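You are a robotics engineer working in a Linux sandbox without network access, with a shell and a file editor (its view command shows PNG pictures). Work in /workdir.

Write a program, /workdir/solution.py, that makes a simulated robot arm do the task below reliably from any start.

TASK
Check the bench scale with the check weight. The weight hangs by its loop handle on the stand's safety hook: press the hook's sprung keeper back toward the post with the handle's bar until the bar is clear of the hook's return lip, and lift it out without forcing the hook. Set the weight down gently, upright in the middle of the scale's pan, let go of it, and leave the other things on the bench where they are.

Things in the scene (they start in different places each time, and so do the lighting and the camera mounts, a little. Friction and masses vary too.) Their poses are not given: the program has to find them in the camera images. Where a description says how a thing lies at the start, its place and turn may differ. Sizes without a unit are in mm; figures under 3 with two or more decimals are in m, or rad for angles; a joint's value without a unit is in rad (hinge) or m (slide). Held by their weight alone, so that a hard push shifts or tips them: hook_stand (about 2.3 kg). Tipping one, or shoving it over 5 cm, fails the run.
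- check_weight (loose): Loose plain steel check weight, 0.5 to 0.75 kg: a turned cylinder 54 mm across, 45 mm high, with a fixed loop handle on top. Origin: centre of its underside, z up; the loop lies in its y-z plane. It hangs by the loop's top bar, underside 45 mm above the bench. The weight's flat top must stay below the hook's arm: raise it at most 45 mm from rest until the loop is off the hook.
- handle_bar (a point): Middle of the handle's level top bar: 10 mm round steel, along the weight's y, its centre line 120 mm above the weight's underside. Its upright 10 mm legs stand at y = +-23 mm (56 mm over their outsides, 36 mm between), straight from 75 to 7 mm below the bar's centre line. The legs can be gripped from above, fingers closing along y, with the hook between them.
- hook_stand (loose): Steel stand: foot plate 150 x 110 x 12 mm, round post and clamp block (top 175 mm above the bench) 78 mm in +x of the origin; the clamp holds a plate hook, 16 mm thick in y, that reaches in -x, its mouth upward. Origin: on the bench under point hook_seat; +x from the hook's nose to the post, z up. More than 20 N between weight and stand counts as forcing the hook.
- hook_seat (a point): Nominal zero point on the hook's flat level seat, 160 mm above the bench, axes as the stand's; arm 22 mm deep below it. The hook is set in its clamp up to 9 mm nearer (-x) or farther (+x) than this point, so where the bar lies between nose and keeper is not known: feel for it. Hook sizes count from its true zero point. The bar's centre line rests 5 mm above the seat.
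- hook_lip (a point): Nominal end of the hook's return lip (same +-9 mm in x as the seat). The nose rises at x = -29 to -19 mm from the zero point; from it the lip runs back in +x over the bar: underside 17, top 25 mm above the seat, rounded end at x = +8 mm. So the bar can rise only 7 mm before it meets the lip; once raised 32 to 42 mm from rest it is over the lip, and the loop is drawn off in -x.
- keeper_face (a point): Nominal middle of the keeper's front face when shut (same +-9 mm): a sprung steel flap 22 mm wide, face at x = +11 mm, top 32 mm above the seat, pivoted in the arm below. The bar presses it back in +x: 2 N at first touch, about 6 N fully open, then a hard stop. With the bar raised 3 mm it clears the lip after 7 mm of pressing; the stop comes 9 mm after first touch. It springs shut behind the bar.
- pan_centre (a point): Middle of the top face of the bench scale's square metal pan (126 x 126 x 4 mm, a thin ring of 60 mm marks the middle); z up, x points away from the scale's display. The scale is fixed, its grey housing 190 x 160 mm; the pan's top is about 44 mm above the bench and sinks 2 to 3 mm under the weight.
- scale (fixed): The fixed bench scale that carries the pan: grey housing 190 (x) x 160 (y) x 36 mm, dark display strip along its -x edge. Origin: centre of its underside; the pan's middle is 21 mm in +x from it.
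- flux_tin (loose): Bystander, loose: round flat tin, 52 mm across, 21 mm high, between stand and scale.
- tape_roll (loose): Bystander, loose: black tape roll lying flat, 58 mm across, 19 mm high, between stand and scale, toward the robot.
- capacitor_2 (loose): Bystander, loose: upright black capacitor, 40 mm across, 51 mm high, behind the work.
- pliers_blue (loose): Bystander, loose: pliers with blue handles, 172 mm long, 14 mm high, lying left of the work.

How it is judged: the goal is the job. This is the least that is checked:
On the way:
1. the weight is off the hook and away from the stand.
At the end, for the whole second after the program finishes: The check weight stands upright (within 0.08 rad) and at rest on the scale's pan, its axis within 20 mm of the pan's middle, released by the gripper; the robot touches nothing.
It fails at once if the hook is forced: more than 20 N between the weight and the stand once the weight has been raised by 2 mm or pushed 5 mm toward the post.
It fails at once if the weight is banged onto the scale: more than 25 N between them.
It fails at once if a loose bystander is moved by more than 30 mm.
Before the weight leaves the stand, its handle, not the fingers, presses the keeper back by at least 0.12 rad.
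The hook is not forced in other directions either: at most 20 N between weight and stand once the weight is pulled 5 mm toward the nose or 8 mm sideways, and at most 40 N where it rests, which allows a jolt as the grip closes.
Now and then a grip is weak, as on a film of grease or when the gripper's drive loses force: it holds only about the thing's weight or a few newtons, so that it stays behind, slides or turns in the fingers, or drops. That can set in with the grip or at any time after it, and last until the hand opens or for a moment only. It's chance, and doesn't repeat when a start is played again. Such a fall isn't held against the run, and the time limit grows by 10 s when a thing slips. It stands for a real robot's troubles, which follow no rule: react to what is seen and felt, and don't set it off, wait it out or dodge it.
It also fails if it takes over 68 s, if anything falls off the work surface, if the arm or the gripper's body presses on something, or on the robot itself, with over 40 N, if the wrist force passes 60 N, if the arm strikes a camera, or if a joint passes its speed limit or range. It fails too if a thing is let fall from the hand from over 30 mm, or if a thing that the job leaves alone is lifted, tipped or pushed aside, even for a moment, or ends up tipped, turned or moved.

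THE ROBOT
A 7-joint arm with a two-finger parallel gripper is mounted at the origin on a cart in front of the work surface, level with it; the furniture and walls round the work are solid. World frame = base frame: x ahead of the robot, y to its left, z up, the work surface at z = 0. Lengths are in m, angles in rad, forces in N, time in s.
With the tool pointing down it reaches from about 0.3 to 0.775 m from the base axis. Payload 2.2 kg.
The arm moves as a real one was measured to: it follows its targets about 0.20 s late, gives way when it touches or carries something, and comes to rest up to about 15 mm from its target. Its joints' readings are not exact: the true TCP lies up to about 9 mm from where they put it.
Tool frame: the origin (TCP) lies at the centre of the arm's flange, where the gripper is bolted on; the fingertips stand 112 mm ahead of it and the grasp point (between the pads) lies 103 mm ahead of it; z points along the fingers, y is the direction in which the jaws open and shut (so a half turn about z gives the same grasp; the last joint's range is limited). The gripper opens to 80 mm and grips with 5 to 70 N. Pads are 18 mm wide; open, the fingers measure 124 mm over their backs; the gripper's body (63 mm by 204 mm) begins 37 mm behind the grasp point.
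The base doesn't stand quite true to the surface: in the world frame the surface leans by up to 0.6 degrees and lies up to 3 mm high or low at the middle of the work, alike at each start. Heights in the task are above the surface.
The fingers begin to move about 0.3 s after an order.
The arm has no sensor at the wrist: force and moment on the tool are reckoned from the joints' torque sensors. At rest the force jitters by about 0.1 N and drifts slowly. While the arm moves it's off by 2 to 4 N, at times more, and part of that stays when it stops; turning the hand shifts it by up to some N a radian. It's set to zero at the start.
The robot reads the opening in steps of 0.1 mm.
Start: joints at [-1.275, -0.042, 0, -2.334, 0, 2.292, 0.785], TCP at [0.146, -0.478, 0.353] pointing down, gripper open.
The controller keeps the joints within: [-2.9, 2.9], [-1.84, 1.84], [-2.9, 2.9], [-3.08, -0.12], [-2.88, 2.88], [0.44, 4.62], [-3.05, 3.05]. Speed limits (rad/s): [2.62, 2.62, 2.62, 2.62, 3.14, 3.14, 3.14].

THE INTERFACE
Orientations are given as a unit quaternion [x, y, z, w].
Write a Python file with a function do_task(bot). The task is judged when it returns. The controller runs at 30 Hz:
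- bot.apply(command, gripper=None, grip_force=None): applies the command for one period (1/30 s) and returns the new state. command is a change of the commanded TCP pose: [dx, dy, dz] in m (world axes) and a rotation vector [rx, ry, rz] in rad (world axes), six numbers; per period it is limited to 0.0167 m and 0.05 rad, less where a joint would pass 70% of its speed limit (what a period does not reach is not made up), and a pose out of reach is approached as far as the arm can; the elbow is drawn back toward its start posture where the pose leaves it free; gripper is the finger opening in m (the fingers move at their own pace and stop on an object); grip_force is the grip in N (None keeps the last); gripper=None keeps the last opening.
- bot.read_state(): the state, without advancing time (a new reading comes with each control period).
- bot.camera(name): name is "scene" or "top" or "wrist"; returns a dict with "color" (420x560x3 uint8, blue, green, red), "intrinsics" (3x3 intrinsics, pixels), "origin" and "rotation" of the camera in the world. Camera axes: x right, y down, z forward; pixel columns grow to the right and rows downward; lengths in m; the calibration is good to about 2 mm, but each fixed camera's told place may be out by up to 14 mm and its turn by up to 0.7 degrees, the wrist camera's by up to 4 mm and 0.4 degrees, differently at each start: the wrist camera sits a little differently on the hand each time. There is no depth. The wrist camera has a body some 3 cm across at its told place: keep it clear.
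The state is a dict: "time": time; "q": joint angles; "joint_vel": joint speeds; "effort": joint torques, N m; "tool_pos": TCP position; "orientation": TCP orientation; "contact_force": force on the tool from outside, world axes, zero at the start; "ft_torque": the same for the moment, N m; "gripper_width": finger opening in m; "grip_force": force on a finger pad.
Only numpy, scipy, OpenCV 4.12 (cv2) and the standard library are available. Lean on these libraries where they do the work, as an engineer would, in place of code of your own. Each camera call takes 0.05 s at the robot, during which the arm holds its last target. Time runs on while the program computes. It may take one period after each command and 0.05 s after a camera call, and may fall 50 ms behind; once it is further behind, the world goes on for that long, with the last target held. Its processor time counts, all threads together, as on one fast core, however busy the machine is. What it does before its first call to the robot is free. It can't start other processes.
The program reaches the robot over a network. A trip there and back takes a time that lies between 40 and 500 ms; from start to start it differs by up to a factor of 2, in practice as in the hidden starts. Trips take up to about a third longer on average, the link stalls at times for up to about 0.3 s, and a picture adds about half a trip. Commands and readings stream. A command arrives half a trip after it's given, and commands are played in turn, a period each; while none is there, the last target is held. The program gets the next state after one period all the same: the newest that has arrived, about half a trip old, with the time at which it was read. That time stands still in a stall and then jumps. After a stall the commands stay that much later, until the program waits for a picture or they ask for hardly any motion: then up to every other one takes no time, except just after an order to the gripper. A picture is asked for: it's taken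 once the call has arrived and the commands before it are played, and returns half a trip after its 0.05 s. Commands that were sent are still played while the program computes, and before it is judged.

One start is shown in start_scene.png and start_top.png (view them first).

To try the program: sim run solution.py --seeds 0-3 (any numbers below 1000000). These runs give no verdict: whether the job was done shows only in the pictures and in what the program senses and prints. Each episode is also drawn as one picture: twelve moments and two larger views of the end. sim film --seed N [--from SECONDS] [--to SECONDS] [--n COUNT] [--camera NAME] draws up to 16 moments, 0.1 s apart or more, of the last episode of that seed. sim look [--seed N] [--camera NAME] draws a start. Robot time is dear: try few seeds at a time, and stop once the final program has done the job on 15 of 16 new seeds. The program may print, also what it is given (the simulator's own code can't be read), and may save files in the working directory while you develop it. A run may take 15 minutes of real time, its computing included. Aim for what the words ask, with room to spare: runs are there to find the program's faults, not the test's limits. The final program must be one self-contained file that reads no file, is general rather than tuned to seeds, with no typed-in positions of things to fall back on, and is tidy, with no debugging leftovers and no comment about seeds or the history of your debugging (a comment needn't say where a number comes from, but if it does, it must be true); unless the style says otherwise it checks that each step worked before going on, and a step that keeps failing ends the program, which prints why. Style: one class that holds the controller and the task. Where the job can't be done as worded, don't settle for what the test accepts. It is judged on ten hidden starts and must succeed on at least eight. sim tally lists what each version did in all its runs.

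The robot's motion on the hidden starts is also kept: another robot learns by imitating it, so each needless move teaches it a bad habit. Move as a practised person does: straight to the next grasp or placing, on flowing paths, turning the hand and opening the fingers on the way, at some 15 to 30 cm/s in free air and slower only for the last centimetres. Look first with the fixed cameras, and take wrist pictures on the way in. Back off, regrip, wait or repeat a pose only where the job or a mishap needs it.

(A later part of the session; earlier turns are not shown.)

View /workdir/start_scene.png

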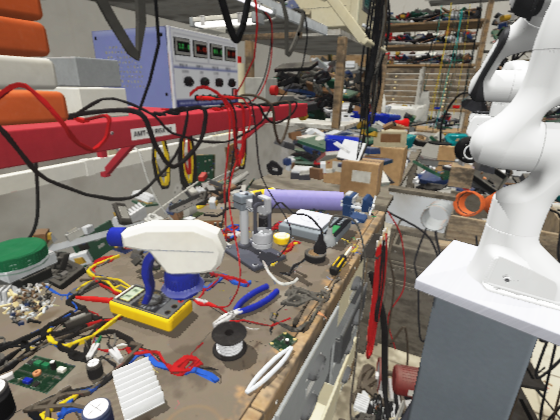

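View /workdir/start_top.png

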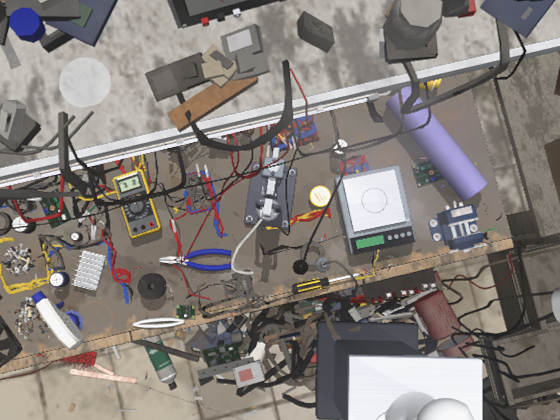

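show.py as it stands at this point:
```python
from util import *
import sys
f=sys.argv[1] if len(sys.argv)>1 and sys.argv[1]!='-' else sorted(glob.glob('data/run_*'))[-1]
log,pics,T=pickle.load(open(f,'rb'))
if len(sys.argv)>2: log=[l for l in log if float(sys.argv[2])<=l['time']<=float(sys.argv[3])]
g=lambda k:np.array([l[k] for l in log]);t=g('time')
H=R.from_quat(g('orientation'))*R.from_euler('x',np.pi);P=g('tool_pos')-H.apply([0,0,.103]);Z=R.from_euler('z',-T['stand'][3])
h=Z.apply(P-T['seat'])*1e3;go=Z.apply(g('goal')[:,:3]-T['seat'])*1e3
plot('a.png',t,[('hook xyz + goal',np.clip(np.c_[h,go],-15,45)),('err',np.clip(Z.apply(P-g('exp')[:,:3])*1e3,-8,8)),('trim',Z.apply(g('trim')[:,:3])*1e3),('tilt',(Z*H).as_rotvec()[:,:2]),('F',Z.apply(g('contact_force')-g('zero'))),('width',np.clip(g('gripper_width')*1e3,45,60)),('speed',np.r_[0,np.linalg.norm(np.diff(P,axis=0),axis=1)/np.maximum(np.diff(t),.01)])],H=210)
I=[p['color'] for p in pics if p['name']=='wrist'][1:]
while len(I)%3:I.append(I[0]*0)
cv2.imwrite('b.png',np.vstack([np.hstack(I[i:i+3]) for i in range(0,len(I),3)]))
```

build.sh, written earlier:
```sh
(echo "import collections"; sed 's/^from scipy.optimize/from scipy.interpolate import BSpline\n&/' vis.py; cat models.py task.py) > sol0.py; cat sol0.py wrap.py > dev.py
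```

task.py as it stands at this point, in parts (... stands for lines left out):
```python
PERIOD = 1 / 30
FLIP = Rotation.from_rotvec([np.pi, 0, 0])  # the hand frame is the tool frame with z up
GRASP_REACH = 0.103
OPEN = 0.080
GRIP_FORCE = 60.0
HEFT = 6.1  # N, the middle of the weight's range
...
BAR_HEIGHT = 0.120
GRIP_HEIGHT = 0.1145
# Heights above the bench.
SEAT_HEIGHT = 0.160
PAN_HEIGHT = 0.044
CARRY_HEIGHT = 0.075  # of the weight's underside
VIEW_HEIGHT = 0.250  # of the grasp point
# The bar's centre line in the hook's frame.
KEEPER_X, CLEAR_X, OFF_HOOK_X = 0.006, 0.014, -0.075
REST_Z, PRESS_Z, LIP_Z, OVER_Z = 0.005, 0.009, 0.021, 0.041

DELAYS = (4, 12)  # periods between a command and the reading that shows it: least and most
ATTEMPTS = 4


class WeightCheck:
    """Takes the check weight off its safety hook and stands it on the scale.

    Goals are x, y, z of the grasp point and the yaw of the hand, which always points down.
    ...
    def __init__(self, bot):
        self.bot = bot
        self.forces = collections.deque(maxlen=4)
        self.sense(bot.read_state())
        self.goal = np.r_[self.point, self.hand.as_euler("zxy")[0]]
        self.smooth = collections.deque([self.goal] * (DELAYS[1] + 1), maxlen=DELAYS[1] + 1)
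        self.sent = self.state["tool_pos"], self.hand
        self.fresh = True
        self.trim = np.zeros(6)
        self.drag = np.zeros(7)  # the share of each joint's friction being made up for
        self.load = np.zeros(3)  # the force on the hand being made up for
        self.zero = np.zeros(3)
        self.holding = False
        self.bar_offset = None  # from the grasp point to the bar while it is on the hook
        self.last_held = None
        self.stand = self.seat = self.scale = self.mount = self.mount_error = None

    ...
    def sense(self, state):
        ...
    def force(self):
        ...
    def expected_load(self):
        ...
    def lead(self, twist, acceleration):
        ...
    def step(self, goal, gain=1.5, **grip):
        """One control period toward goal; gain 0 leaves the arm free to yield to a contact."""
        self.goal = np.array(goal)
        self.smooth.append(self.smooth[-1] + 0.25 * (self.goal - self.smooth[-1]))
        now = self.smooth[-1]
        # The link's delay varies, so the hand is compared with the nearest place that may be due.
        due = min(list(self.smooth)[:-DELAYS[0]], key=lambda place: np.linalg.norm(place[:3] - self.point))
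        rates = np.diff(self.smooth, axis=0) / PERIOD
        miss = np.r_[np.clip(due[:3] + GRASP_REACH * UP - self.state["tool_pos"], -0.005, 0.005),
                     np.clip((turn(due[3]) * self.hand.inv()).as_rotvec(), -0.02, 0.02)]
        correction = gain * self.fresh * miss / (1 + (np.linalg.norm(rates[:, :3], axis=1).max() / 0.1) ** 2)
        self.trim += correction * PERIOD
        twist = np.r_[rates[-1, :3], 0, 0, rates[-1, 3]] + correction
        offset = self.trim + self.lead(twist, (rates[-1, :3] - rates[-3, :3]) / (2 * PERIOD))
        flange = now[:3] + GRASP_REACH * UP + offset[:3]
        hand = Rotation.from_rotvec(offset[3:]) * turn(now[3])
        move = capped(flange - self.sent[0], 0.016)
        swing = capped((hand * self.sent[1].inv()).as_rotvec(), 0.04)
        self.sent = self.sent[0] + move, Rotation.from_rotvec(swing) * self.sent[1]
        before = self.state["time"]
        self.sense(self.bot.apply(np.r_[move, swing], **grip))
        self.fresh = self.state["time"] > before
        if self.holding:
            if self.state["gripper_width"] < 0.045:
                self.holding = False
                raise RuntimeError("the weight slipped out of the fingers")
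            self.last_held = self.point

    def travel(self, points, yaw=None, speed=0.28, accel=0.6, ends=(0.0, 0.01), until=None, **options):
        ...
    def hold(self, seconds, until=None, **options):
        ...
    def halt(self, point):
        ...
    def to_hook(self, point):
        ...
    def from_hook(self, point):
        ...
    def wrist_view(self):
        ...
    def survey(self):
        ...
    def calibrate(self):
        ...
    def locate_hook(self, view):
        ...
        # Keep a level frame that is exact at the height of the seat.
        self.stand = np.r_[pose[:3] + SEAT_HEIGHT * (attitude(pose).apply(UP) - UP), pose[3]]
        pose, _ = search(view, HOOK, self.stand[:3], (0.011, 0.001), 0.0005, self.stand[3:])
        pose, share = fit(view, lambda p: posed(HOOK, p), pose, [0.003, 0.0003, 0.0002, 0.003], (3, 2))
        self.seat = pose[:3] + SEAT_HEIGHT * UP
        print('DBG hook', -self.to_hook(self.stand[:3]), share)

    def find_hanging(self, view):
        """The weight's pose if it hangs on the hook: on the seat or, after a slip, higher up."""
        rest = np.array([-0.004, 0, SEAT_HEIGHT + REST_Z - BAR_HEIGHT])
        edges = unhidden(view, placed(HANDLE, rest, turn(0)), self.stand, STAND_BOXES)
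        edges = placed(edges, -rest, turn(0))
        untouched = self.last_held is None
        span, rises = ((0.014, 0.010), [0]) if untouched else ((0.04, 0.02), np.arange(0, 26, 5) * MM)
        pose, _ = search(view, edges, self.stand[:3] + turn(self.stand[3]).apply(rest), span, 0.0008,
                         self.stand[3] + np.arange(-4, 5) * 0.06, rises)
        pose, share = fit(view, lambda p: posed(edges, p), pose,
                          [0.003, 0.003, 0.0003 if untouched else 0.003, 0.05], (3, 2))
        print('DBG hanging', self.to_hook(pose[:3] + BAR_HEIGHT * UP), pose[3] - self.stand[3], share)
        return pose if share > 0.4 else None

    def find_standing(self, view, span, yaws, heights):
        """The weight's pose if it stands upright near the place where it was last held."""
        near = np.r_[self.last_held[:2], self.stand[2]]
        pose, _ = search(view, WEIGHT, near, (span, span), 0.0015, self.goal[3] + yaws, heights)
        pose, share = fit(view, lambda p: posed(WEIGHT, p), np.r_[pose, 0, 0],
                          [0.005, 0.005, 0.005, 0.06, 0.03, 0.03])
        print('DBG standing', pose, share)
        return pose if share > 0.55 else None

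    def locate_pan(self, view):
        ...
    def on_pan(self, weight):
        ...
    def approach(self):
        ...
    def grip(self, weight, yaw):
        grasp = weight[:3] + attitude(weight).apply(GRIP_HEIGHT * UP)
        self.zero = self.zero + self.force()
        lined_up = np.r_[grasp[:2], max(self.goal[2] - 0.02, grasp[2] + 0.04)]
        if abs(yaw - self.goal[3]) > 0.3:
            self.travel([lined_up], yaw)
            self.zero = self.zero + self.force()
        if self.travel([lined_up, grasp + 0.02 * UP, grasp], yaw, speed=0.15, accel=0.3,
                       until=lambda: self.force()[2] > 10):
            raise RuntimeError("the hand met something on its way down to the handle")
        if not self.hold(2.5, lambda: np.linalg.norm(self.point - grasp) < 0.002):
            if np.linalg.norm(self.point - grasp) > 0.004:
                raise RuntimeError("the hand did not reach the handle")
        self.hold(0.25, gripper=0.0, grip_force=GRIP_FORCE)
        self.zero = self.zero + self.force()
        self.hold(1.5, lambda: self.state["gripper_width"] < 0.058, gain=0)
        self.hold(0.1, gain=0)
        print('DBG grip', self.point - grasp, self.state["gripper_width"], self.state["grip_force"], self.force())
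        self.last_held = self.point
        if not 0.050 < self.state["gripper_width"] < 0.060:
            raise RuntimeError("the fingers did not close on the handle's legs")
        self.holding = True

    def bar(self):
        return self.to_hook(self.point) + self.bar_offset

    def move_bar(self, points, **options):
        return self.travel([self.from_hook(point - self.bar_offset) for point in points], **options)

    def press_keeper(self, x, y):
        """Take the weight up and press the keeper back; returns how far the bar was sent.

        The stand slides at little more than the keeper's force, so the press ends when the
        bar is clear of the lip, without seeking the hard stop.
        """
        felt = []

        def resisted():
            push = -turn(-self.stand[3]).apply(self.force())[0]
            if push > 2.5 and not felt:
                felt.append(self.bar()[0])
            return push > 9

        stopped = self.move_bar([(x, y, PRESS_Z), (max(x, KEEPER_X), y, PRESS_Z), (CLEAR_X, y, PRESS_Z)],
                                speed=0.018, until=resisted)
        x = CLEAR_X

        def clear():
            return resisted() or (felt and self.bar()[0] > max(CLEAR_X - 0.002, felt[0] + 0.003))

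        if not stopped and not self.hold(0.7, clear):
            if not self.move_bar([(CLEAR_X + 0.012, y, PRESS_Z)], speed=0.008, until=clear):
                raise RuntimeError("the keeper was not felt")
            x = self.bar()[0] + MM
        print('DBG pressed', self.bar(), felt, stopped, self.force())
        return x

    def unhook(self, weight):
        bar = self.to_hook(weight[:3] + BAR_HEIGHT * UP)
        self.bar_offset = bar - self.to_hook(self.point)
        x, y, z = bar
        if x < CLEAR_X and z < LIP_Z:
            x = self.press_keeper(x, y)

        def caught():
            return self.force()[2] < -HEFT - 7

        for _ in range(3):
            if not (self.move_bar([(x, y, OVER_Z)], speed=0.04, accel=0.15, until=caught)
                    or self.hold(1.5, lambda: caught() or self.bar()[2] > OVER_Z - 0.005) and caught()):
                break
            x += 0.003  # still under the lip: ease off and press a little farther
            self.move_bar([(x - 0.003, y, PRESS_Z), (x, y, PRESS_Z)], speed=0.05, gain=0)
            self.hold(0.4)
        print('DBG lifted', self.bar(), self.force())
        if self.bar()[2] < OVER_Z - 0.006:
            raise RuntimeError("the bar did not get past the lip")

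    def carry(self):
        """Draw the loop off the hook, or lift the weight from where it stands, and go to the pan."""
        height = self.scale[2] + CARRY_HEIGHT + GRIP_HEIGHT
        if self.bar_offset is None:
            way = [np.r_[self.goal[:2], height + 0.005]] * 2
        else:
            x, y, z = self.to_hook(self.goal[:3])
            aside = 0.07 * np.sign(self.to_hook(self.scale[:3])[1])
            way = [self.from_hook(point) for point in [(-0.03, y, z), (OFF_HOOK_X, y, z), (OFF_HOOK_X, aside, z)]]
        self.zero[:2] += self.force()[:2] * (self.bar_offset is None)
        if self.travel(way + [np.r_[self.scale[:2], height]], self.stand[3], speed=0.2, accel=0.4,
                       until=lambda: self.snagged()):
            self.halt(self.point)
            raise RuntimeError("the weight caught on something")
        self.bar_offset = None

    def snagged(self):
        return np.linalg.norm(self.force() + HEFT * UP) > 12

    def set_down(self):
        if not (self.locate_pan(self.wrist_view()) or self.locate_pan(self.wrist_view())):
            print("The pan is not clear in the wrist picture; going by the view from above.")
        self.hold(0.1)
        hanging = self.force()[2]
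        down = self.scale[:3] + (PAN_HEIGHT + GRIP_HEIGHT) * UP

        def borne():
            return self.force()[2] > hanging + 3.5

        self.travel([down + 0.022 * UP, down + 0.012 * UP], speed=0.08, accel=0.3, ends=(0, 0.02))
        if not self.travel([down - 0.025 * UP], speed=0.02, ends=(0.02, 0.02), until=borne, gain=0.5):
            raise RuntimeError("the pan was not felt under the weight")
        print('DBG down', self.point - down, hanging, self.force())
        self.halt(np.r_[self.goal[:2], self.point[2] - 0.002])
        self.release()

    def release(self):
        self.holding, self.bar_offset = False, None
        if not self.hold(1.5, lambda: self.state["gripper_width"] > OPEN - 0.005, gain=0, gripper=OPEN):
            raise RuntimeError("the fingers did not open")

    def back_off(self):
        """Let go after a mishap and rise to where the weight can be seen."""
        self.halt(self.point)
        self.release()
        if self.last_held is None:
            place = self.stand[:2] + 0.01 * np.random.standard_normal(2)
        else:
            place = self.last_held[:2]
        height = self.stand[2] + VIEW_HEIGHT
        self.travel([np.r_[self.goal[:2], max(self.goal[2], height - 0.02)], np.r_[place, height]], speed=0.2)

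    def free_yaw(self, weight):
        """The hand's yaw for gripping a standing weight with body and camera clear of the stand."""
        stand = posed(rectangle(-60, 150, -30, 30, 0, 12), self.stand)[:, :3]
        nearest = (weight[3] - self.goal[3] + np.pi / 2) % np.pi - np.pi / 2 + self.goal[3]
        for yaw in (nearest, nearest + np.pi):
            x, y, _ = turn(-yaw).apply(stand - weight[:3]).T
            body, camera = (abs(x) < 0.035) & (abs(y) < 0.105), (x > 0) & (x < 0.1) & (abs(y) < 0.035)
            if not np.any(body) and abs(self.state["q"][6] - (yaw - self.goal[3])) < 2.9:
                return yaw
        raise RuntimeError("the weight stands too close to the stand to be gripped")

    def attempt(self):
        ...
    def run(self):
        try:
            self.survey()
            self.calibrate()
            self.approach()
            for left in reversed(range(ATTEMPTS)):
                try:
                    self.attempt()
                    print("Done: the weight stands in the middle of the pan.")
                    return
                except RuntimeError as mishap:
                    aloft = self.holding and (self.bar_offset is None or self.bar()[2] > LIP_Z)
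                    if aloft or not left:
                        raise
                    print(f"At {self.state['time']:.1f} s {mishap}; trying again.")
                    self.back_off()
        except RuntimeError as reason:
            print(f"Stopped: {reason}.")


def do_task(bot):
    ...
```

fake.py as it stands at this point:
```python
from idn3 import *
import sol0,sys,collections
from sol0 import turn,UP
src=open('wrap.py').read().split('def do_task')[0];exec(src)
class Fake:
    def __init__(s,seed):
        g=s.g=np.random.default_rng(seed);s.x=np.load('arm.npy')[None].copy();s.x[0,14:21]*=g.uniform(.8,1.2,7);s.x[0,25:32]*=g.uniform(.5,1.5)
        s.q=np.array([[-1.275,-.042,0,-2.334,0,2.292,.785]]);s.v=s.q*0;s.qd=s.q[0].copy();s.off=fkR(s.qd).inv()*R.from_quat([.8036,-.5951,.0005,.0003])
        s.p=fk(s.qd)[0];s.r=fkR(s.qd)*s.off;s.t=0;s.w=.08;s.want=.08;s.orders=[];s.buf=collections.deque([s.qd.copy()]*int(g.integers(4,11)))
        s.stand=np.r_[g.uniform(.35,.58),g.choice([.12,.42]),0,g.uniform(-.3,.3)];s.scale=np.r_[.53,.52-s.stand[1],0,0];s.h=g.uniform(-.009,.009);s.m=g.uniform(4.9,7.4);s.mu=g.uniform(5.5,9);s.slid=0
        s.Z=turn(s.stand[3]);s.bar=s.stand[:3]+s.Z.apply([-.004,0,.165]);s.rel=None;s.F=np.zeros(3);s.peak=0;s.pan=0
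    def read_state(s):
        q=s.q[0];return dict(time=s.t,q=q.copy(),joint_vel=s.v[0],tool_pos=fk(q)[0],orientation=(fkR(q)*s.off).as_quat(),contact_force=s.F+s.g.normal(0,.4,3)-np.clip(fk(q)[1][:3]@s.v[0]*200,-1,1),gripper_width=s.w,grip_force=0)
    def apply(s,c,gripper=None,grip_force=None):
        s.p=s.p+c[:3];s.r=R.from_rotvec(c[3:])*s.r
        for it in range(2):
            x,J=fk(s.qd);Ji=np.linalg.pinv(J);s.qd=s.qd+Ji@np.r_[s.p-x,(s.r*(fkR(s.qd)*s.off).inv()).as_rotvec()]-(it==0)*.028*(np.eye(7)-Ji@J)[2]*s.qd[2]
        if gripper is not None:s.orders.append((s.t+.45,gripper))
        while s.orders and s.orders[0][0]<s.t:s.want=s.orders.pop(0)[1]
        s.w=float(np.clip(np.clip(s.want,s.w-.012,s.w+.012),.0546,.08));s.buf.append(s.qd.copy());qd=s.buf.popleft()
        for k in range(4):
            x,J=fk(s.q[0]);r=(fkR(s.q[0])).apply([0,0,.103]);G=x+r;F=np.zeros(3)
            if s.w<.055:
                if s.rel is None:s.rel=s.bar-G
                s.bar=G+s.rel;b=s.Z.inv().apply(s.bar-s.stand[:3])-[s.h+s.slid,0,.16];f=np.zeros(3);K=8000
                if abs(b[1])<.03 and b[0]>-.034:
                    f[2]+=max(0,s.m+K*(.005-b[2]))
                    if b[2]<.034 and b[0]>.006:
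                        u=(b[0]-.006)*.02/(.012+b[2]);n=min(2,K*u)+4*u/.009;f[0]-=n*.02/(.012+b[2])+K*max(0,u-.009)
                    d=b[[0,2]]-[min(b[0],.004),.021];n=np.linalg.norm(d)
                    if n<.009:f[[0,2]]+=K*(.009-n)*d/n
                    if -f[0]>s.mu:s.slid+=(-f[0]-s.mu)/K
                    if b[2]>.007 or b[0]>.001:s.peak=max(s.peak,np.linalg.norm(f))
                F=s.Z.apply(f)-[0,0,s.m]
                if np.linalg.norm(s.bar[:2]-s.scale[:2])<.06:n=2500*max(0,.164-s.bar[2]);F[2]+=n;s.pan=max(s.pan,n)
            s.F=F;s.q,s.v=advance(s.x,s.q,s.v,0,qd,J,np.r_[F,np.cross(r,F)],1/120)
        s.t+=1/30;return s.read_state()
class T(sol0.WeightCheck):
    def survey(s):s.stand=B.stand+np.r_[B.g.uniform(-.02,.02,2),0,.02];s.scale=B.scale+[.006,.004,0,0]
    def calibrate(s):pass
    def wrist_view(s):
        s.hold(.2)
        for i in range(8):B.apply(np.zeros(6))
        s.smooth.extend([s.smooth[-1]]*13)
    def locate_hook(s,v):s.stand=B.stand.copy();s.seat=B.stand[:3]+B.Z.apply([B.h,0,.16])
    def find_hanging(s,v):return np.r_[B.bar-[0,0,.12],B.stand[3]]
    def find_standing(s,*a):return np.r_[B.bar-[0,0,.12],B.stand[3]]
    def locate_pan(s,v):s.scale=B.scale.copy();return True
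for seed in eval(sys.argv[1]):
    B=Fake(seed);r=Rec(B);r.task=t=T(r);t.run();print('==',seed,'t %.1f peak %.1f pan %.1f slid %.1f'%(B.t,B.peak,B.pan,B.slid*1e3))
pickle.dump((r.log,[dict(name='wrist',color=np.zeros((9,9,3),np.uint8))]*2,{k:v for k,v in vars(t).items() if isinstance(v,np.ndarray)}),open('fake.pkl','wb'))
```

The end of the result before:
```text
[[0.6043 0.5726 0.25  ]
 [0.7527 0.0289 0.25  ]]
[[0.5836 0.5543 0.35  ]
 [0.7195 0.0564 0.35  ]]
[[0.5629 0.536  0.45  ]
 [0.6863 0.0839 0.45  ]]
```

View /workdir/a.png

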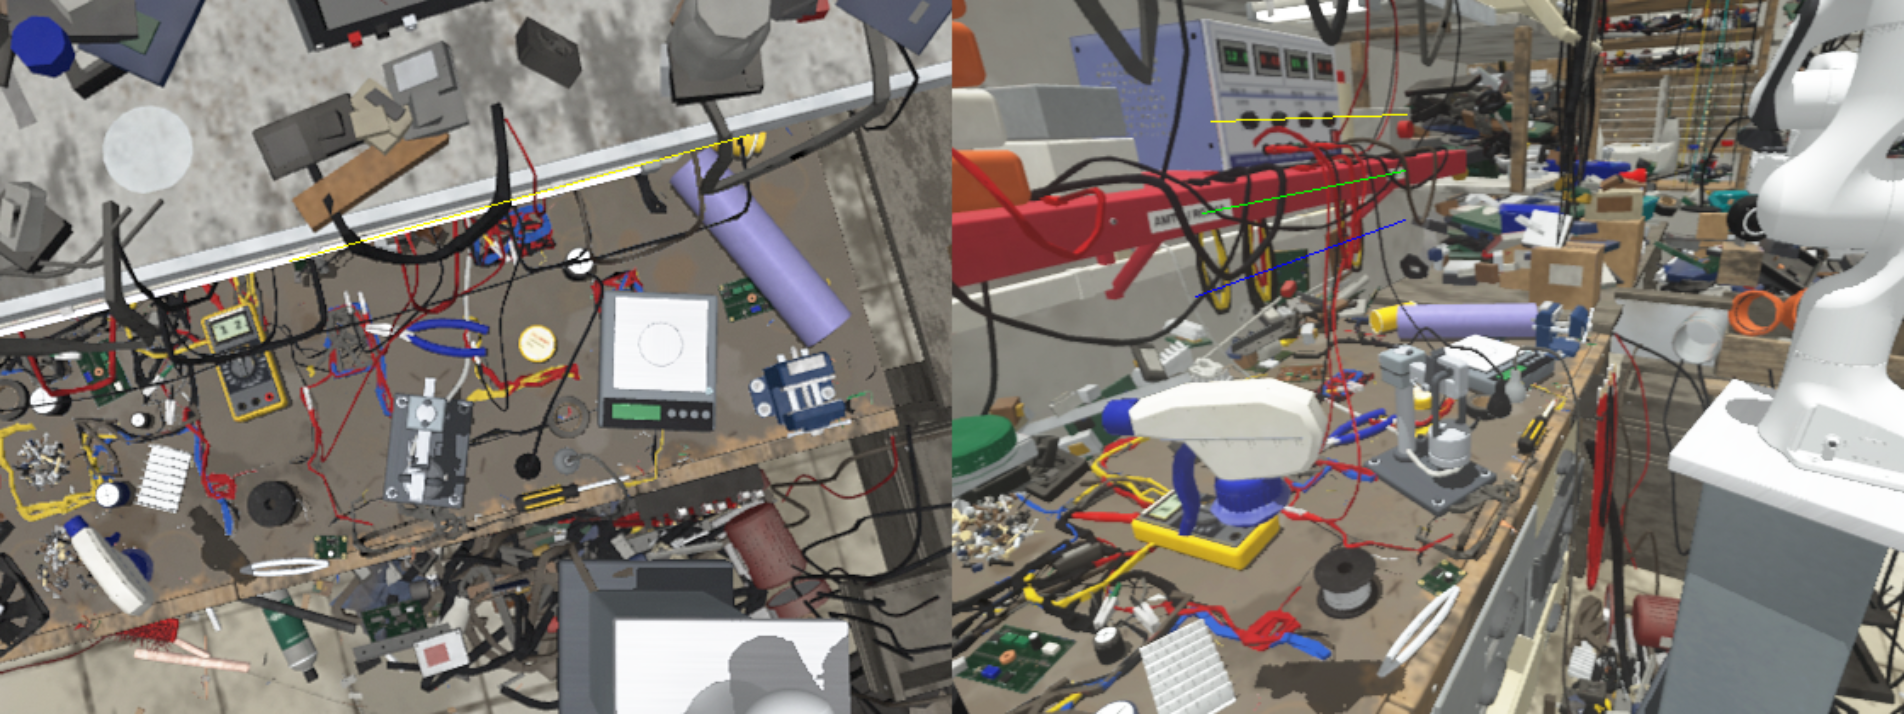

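```bash
cd /workdir; python3 - <<'E'
s=open('task.py').read()
def rep(a,b):
    global s
    assert a in s,a
    s=s.replace(a,b)
def between(a,b,new):
    global s
    i=s.index(a);j=s.index(b,i);s=s[:i]+new+s[j:]
rep("""            self.last_held = self.point

    def travel""","""            if self.state["gripper_width"] < 0.058:
                self.last_held = self.point

    def travel""")
between("    def find_hanging","    def find_standing",'''    def find_hanging(self, view):
        """The weight's pose if it hangs on the hook: on the seat or, after a slip, on the lip."""
        rest = np.array([-0.004, 0, SEAT_HEIGHT + REST_Z - BAR_HEIGHT])
        edges = unhidden(view, placed(HANDLE, rest, turn(0)), self.stand, STAND_BOXES)
        edges = placed(edges, -rest, turn(0))
        span, rises = (0.014, 0.010), [0]
        if self.last_held is not None:
            span, rises = (0.040, 0.020), [0, 0.020, 0.025]
        pose, _ = search(view, edges, self.stand[:3] + turn(self.stand[3]).apply(rest), span, 0.0008,
                         self.stand[3] + np.arange(-4, 5) * 0.06, rises)
        seated = pose[2] - self.stand[2] - rest[2] < 0.010
        pose, share = fit(view, lambda p: posed(edges, p), pose,
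                          [0.003, 0.003, 0.0002 if seated else 0.002, 0.05], (3, 2))
        print('DBG hanging', self.to_hook(pose[:3] + BAR_HEIGHT * UP), pose[3] - self.stand[3], share)
        return pose if share > 0.45 else None

''')
rep("share > 0.55","share > 0.6")
between("    def press_keeper","    def carry",'''    def press_keeper(self, x, y):
        """Take the weight up and press the keeper back; returns the bar's x for lifting it out.

        The stand slides at little more than the keeper's force, so the press ends once the
        keeper is felt and the bar is clear of the lip, without seeking the hard stop.
        """
        touch = np.inf

        def push():
            return -turn(-self.stand[3]).apply(self.force())[0]

        def pressed():
            nonlocal touch
            if push() > 2.5:
                touch = min(touch, self.bar()[0])
            return push() > 9 or self.bar()[0] > max(CLEAR_X - 0.002, touch + 0.003)

        way = [(x, y, PRESS_Z), (max(x, KEEPER_X), y, PRESS_Z), (CLEAR_X, y, PRESS_Z)]
        if not (self.move_bar(way, speed=0.018, until=pressed) or self.hold(0.7, pressed)
                or self.move_bar([(CLEAR_X + 0.012, y, PRESS_Z)], speed=0.008, until=pressed)):
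            raise RuntimeError("the keeper was not felt")
        print('DBG pressed', self.bar(), touch, self.force())
        return self.bar()[0] + (0.0 if push() > 9 else 0.002)

    def pass_lip(self, x, y):
        """Raise the bar between lip and keeper, pressing farther if it catches under the lip."""
        def caught():
            return self.force()[2] < -HEFT - 7

        def through():
            return self.bar()[2] > PRESS_Z + 0.005

        for x in x + np.arange(3) * 0.003:
            if not self.move_bar([(x, y, LIP_Z + 0.002)], speed=0.035, ends=(0, 0.035), until=caught):
                if through() or self.hold(1.0, lambda: caught() or through()) and through():
                    return x
            self.trim[2] = 0.0
            self.halt(self.point)
            self.move_bar([(x + 0.003, y, PRESS_Z)], speed=0.02)
            self.hold(0.4)
        raise RuntimeError("the bar did not get past the lip")

    def unhook(self, weight):
        bar = self.to_hook(weight[:3] + BAR_HEIGHT * UP)
        self.bar_offset = bar - self.to_hook(self.point)
        x, y, z = bar
        pace = 0.0
        if x < CLEAR_X and z < LIP_Z:
            x, pace = self.pass_lip(self.press_keeper(x, y), y), 0.035
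        self.move_bar([(x, y, OVER_Z)], speed=0.05, accel=0.15, ends=(pace, 0.01))
        if not self.hold(1.5, lambda: self.bar()[2] > OVER_Z - 0.006):
            raise RuntimeError("the bar did not get above the lip")
        print('DBG lifted', self.bar(), self.force())

''')
between("    def carry","    def release",'''    def carry(self):
        """Draw the loop off the hook, or lift the weight from where it stands, and go to the pan."""
        height = self.scale[2] + CARRY_HEIGHT + GRIP_HEIGHT
        if self.bar_offset is None:
            way = [np.r_[self.goal[:2], height + 0.005]] * 2
        else:
            _, y, z = self.to_hook(self.goal[:3])
            aside = 0.07 * np.sign(self.to_hook(self.scale[:3])[1])
            way = [self.from_hook((x, side, z)) for x, side in ((-0.03, y), (OFF_HOOK_X, y), (OFF_HOOK_X, aside))]

        def snagged():
            return np.linalg.norm(self.force() + HEFT * UP) > 14

        if self.travel(way + [np.r_[self.scale[:2], height]], speed=0.2, accel=0.4, until=snagged):
            raise RuntimeError("the weight caught on something")
        self.bar_offset = None

    def set_down(self):
        if not self.locate_pan(self.wrist_view()):
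            print("The pan is not clear in the wrist picture; going by the view from above.")
        self.hold(0.1)
        hanging = self.force()[2]
        down = self.scale[:3] + (PAN_HEIGHT + GRIP_HEIGHT) * UP

        def borne():
            # The force reading shifts as the arm moves, so a touch above the pan must be firmer.
            return self.force()[2] - hanging > (3.5 if self.point[2] < down[2] + 0.002 else 7)

        self.travel([down + 0.022 * UP, down + 0.012 * UP], speed=0.08, accel=0.3, ends=(0, 0.02))
        if not self.travel([down - 0.025 * UP], speed=0.02, ends=(0.02, 0.02), until=borne, gain=0.5):
            raise RuntimeError("the pan was not felt under the weight")
        print('DBG down', self.point - down, hanging, self.force())
        self.halt(np.r_[self.goal[:2], self.point[2] - 0.002])
        self.release()

''')
between("    def back_off","    def free_yaw",'''    def back_off(self):
        """Let go after a mishap and rise to where the weight can be seen, or try another view."""
        height = self.stand[2] + VIEW_HEIGHT
        place = self.stand[:2] if self.last_held is None else self.last_held[:2]
        if self.point[2] > height - 0.025:
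            self.travel([np.r_[place, height] + next(self.other_views)], speed=0.15)
        else:
            self.halt(self.point)
            self.release()
            self.travel([np.r_[self.goal[:2], height - 0.02], np.r_[place, height]], speed=0.2)

''')
rep("        self.last_held = None\n","        self.last_held = None\n        self.other_views = itertools.cycle(OTHER_VIEWS)\n")
rep("# The bar's centre line in","OTHER_VIEWS = [(-0.02, 0.015, -0.015), (0.02, -0.025, -0.015), (0.01, 0.03, 0.02)]  # past hanging cables\n# The bar's centre line in")
rep("""            body, camera = (abs(x) < 0.035) & (abs(y) < 0.105), (x > 0) & (x < 0.1) & (abs(y) < 0.035)
            if not np.any(body) and""","""            body = (abs(x) < 0.035) & (abs(y) < 0.105)
            camera = np.hypot(x - 0.078, y - 0.014) < 0.03
            if not np.any(body | camera) and""")
rep("rectangle(-60, 150, -30, 30, 0, 12), self.stand)[:, :3]","strip(-40, 135, 24, 0, 16), self.stand)[:, :3]")
rep("""        self.holding = True
""","""        if self.state["grip_force"] < GRIP_FORCE / 2:
            raise RuntimeError("the grip is weak")
        self.holding = True
""")
rep("""                    if aloft or not left:
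""","""                    if aloft or not left:
                        self.halt(self.point)
                        self.hold(0.3, gain=0)
""")
rep("ATTEMPTS = 4","ATTEMPTS = 5")
open('task.py','w').write(s)
E
sed -i 's/grip_force=0)/grip_force=60)/' fake.py; sh build.sh;  python3 fake.py 'range(4)' | grep -E '==|Stop|At'; sim run dev.py --seeds 43,20,12,40,16,33,10,24 | grep -v drawn;python3 show.py
```

View /workdir/a.png

```text
== 0 t 15.2 peak 8.7 pan 6.7 slid 1.3
== 1 t 16.1 peak 4.7 pan 6.5 slid 0.0
== 2 t 14.0 peak 7.0 pan 6.0 slid 0.0
== 3 t 15.8 peak 5.0 pan 6.6 slid 0.0
seed 43: ran (17.58 s, 0.28 s of it while the program computed)
  peaks (forces smoothed over 0.04 s; joint_speed as a share of its limit): {'wrist_N': 6.76, 'joint_speed': 0.27}
  printed:
    DBG stand [ 0.5919  0.129   0.0009  0.196  -0.0196 -0.0131] 0.7954545454545454
    DBG hook [-0.0009  0.0007  0.16  ] 0.55
    DBG hanging [-0.0071  0.0003  0.005 ] 0.1768832126617042 0.4418604651162791
    At 3.7 s the weight is not seen hanging or standing upright; trying again.
    DBG stand [ 0.5916  0.1294  0.0009  0.1949 -0.0182 -0.013 ] 0.6821705426356589
    DBG hook [-0.0017 -0.0007  0.16  ] 0.6
    DBG hanging [-0.0022  0.0019  0.005 ] -0.038739455392580835 0.6666666666666666
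    DBG grip [ 0.0006  0.0007 -0.0005] 0.054627 59.99316897330573 [-0.1463 -0.9375  0.0311]
    DBG pressed [0.0127 0.0017 0.0103] 0.009644245261657473 [-5.8087 -0.5254 -5.7799]
    DBG lifted [0.014  0.0018 0.0357] [-1.063  -0.2945 -7.4409]
    DBG pan [ 0.5232  0.3776  0.0001 -0.0283] [ 0.0051  0.0031 -0.0008 -0.0183] 0.6794871794871795
    DBG down [-0.0002  0.0002  0.0002] -7.233699349969118 [-1.3119 -0.4935 -3.452 ]
    DBG pan [ 0.5235  0.3767 -0.0006 -0.0286] [ 0.0003 -0.0009 -0.0006 -0.0003] 0.6923076923076923
    DBG standing [ 0.5257  0.3747  0.0451  0.1631 -0.0172 -0.0186] 0.765625
    DBG on pan [ 0.0022 -0.002   0.0457]
    Done: the weight stands in the middle of the pan.
    /workdir/data/run_1799223105.003.pkl
seed 20: ran (18.53 s, 0.32 s of it while the program computed)
  peaks (forces smoothed over 0.04 s; joint_speed as a share of its limit): {'wrist_N': 6.31, 'joint_speed': 0.27}
  printed:
    DBG stand [ 0.5047  0.3897  0.0014  0.005  -0.0114 -0.0121] 0.5942028985507246
    DBG hook [-0.0007  0.0005  0.16  ] 0.45
    DBG hanging [-0.0029 -0.0015  0.005 ] -0.05240681636694073 0.7647058823529411
    DBG grip [-0.      0.0006 -0.0011] 0.054496 59.99884381424636 [0.1726 0.2635 0.3243]
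    DBG pressed [ 0.0126 -0.002   0.0121] 0.005679299195638759 [-4.6928  0.4772 -5.1928]
    DBG lifted [ 0.0132 -0.0003  0.0354] [-0.404   0.34   -5.8665]
    DBG pan [0.5302 0.0772 0.0003 0.3361] [-0.008   0.0024 -0.0013 -0.0123] 0.5512820512820513
    DBG down [ 0.0012 -0.0004 -0.0001] -6.392633085279032 [-0.2709  0.7197 -2.8138]
    DBG pan [ 0.5299  0.0764 -0.0021  0.3372] [-0.0003 -0.0007 -0.0024  0.0011] 0.5641025641025641
    DBG standing [ 0.53    0.0797  0.0378  0.2571  0.0149 -0.0237] 0.484375
    At 15.9 s the weight is not seen standing in the middle of the pan; trying again.
    DBG standing [ 0.5312  0.0751  0.0432 -0.0481 -0.0123 -0.0096] 0.84375
    DBG on pan [ 0.0013 -0.0013  0.0454]
    Done: the weight stands in the middle of the pan.
    /workdir/data/run_1799223104.246.pkl
seed 12: ran (17.42 s, 0.2 s of it while the program computed)
  peaks (forces smoothed over 0.04 s; joint_speed as a share of its limit): {'wrist_N': 7.9, 'joint_speed': 0.27}
  printed:
    DBG stand [ 0.5092  0.386   0.0004 -0.2034 -0.0084 -0.0159] 0.7786259541984732
    DBG hook [0.0062 0.0003 0.16  ] 0.65
    DBG hanging [-0.011  -0.0003  0.005 ] -0.018315855484868415 0.8604651162790697
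    DBG grip [-0.0003  0.0003 -0.0012] 0.054627 59.999517858959734 [ 1.2668 -0.0342  0.2958]
    DBG pressed [ 0.0121 -0.0002  0.0099] 0.006203046510261556 [-5.4223  0.9329 -8.2156]
    DBG lifted [0.0124 0.0009 0.0355] [-1.7671 -0.2549 -8.5962]
    DBG pan [ 0.565   0.1023  0.0004 -0.1011] [-0.0057 -0.0011  0.0001 -0.0018] 0.6538461538461539
    DBG down [ 0.0007 -0.0003 -0.0006] -8.561482295300358 [-0.9758 -0.0749 -4.9479]
    DBG pan [ 0.5649  0.1015 -0.0025 -0.1019] [-0.0001 -0.0008 -0.0029 -0.0008] 0.5512820512820513
    DBG standing [ 0.5661  0.1013  0.0436 -0.2314 -0.0122 -0.0074] 0.78125
    DBG on pan [ 0.0012 -0.0002  0.0461]
    Done: the weight stands in the middle of the pan.
    /workdir/data/run_1799223101.759.pkl
seed 40: ran (24.61 s, 0.32 s of it while the program computed)
  peaks (forces smoothed over 0.04 s; joint_speed as a share of its limit): {'wrist_N': 6.98, 'joint_speed': 0.27}
  printed:
    DBG stand [ 0.4955  0.4168  0.0002 -0.2706 -0.0059 -0.0144] 0.5683453237410072
    DBG hook [-0.0113 -0.0021  0.16  ] 0.15
    DBG hanging [0.0063 0.0004 0.005 ] -0.043598947639348795 0.5892857142857143
    DBG grip [-0.0001  0.0002 -0.0008] 0.054496 59.99982848530635 [ 0.7757 -0.2939  0.9019]
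    At 9.8 s the keeper was not felt; trying again.
    DBG stand [ 0.4954  0.4163  0.0007 -0.2694 -0.006  -0.0164] 0.8188405797101449
    DBG hook [ 0.0033 -0.0001  0.16  ] 0.8
    DBG hanging [0.0015 0.0011 0.0051] -0.04974993199215044 0.88
    DBG grip [-0.0002  0.0002  0.001 ] 0.054496 59.99948484823108 [-0.4167 -0.7291  1.0611]
    DBG pressed [ 0.012  -0.0002  0.0092] 0.007677145027447944 [-4.3007  0.0532 -4.966 ]
    DBG lifted [0.0142 0.0013 0.0357] [ 0.1396  0.0436 -5.7862]
    DBG pan [0.5587 0.0839 0.0002 0.015 ] [-0.0058 -0.0027 -0.0001 -0.0007] 0.6666666666666666
    DBG down [ 0.0012 -0.      0.001 ] -5.4712398699098905 [-0.1963 -0.4024 -1.7504]
    DBG pan [0.5587 0.0839 0.0014 0.0186] [-0.      0.      0.0012  0.0035] 0.5641025641025641
    DBG standing [ 0.5601  0.0832  0.0438 -0.3214 -0.0111 -0.0089] 0.828125
    DBG on pan [ 0.0014 -0.0008  0.0424]
    Done: the weight stands in the middle of the pan.
    /workdir/data/run_1799223113.834.pkl
seed 16: ran (16.38 s, 0.18 s of it while the program computed)
  peaks (forces smoothed over 0.04 s; joint_speed as a share of its limit): {'wrist_N': 7.17, 'joint_speed': 0.27}
  printed:
    DBG stand [ 0.5871  0.1174  0.0001  0.2752 -0.021  -0.0057] 0.8421052631578947
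    DBG hook [-0.0031  0.0003  0.1601] 0.6
    DBG hanging [-0.002  -0.0002  0.0049] 0.016535076514934854 0.7906976744186046
    DBG grip [ 0.0004  0.0009 -0.0006] 0.054627 59.9878372438252 [-0.1331  0.3435 -0.859 ]
    DBG pressed [ 0.0122 -0.001   0.0104] 0.006094791431285254 [-5.6426 -1.9536 -7.899 ]
    DBG lifted [0.0129 0.     0.0356] [-1.4888 -0.1643 -8.4664]
    DBG pan [ 0.4981  0.3869 -0.0001  0.1504] [ 0.0031  0.0047 -0.0002 -0.0066] 0.6410256410256411
    DBG down [ 0.0007 -0.      0.0008] -8.327096677860045 [-0.2901 -0.3249 -4.6935]
    DBG pan [ 0.4984  0.3859 -0.0026  0.1512] [ 0.0003 -0.001  -0.0025  0.0007] 0.6025641025641025
    DBG standing [ 0.5033  0.3854  0.0438  0.3605 -0.0157 -0.0199] 0.8125
    DBG on pan [ 0.0049 -0.0005  0.0464]
    Done: the weight stands in the middle of the pan.
    /workdir/data/run_1799223127.281.pkl
seed 33: ran (22.44 s, 0.41 s of it while the program computed)
  peaks (forces smoothed over 0.04 s; joint_speed as a share of its limit): {'wrist_N': 7.99, 'joint_speed': 0.26}
  printed:
    DBG stand [ 0.477   0.4071 -0.0003 -0.1669 -0.0078 -0.0188] 0.6240601503759399
    DBG hook [ 0.0002 -0.0005  0.16  ] 0.95
    DBG hanging [-0.0049 -0.0016  0.005 ] -0.01701108434997478 0.8409090909090909
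    DBG grip [-0.0001  0.0002 -0.0013] 0.056461000000000004 0.9287887054961175 [ 0.2599  0.5535 -0.3103]
    At 6.6 s the grip is weak; trying again.
    DBG stand [ 0.4769  0.4067  0.     -0.1617 -0.0065 -0.019 ] 0.631578947368421
    DBG hook [0.     0.001  0.1599] 0.55
    DBG hanging [-0.0022 -0.0024  0.0051] 0.16792765994655673 0.5116279069767442
    DBG grip [0.0006 0.0003 0.0014] 0.054496 60.000090412795544 [-0.1111 -0.1984  0.2441]
    DBG pressed [ 0.0125 -0.0035  0.0088] 0.009460034302551181 [-5.9416 -0.782  -7.6673]
    DBG lifted [ 0.0132 -0.0014  0.0382] [-0.2995 -0.9507 -9.402 ]
    DBG pan [0.5419 0.0787 0.0003 0.1094] [-0.0057  0.0008  0.0004 -0.0061] 0.717948717948718
    DBG down [0.0007 0.0004 0.0012] -8.671751389520523 [-0.1973 -1.5356 -4.9526]
    DBG pan [ 0.5418  0.0778 -0.0031  0.1081] [-0.0001 -0.001  -0.0035 -0.0012] 0.5641025641025641
    DBG standing [ 0.5395  0.0809  0.0401  0.0604 -0.0079 -0.0128] 0.59375
    At 20.0 s the weight is not seen standing in the middle of the pan; trying again.
    DBG standing [ 0.5404  0.0783  0.0423 -0.1803 -0.0131 -0.0195] 0.84375
    DBG on pan [-0.0013  0.0005  0.0455]
    Done: the weight stands in the middle of the pan.
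    /workdir/data/run_1799223138.950.pkl
seed 10: ran (19.07 s, 0.17 s of it while the program computed)
  peaks (forces smoothed over 0.04 s; joint_speed as a share of its limit): {'wrist_N': 8.02, 'joint_speed': 0.24}
  printed:
    DBG stand [ 0.4295  0.4312 -0.     -0.2152 -0.0056 -0.0176] 0.837037037037037
    DBG hook [0.006  0.0003 0.1601] 1.0
    DBG hanging [-0.0097 -0.0007  0.005 ] 0.017545884307936216 0.8181818181818182
    DBG grip [ 0.0001 -0.0002 -0.0018] 0.054627 59.99995853751898 [ 0.7848 -0.1785 -0.6499]
    DBG pressed [ 0.0121 -0.0006  0.0101] 0.006982235099500866 [-4.6175 -1.143  -7.414 ]
    DBG lifted [0.0132 0.0005 0.0355] [ -0.2353   0.1629 -10.313 ]
    DBG pan [0.5677 0.0813 0.0011 0.1661] [-0.0055 -0.0034  0.0014 -0.0027] 0.6666666666666666
    DBG down [ 0.0013 -0.0005 -0.0018] -8.908780644089914 [-0.0708 -1.4559 -5.3944]
    DBG pan [0.5681 0.0792 0.003  0.1554] [ 0.0005 -0.0021  0.0018 -0.0107] 0.5
    DBG standing [ 0.5678  0.0814  0.0438 -0.2235 -0.0094 -0.0029] 0.8125
    DBG on pan [-0.0004  0.0022  0.0408]
    Done: the weight stands in the middle of the pan.
    /workdir/data/run_1799223130.821.pkl
seed 24: ran (18.33 s, 0.34 s of it while the program computed)
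  peaks (forces smoothed over 0.04 s; joint_speed as a share of its limit): {'wrist_N': 7.88, 'joint_speed': 0.27}
  printed:
    DBG stand [ 0.4627  0.1632  0.      0.1321 -0.0072 -0.0104] 0.823076923076923
    DBG hook [-0.0057 -0.0003  0.1601] 0.75
    DBG hanging [ 0.0009 -0.001   0.005 ] -0.0009274407518992112 0.75
    DBG grip [0.0002 0.0006 0.0001] 0.054496 60.000143917277455 [-0.1228 -0.7417  0.6543]
    DBG pressed [ 0.0124 -0.0018  0.009 ] 0.0061705197484528615 [-5.5541 -1.3668 -7.0156]
    DBG lifted [ 0.0134 -0.0008  0.0359] [-0.6979  0.5261 -7.5172]
    DBG pan [0.5128 0.4114 0.0006 0.2528] [ 0.0042  0.      0.0005 -0.0192] 0.6410256410256411
    DBG down [ 0.0002 -0.0009  0.0008] -7.028462538073392 [-1.0139 -0.6516 -3.3131]
    DBG pan [ 0.5126  0.4109 -0.0006  0.2534] [-0.0002 -0.0005 -0.0013  0.0006] 0.5641025641025641
    DBG standing [ 0.5152  0.4098  0.0478  0.1336 -0.0103 -0.0155] 0.578125
    At 15.5 s the weight is not seen standing in the middle of the pan; trying again.
    DBG standing [ 0.5163  0.4093  0.0436  0.123  -0.0085 -0.0209] 1.0
    DBG on pan [ 0.0037 -0.0016  0.0442]
    Done: the weight stands in the middle of the pan.
    /workdir/data/run_1799223140.223.pkl
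8 run
```

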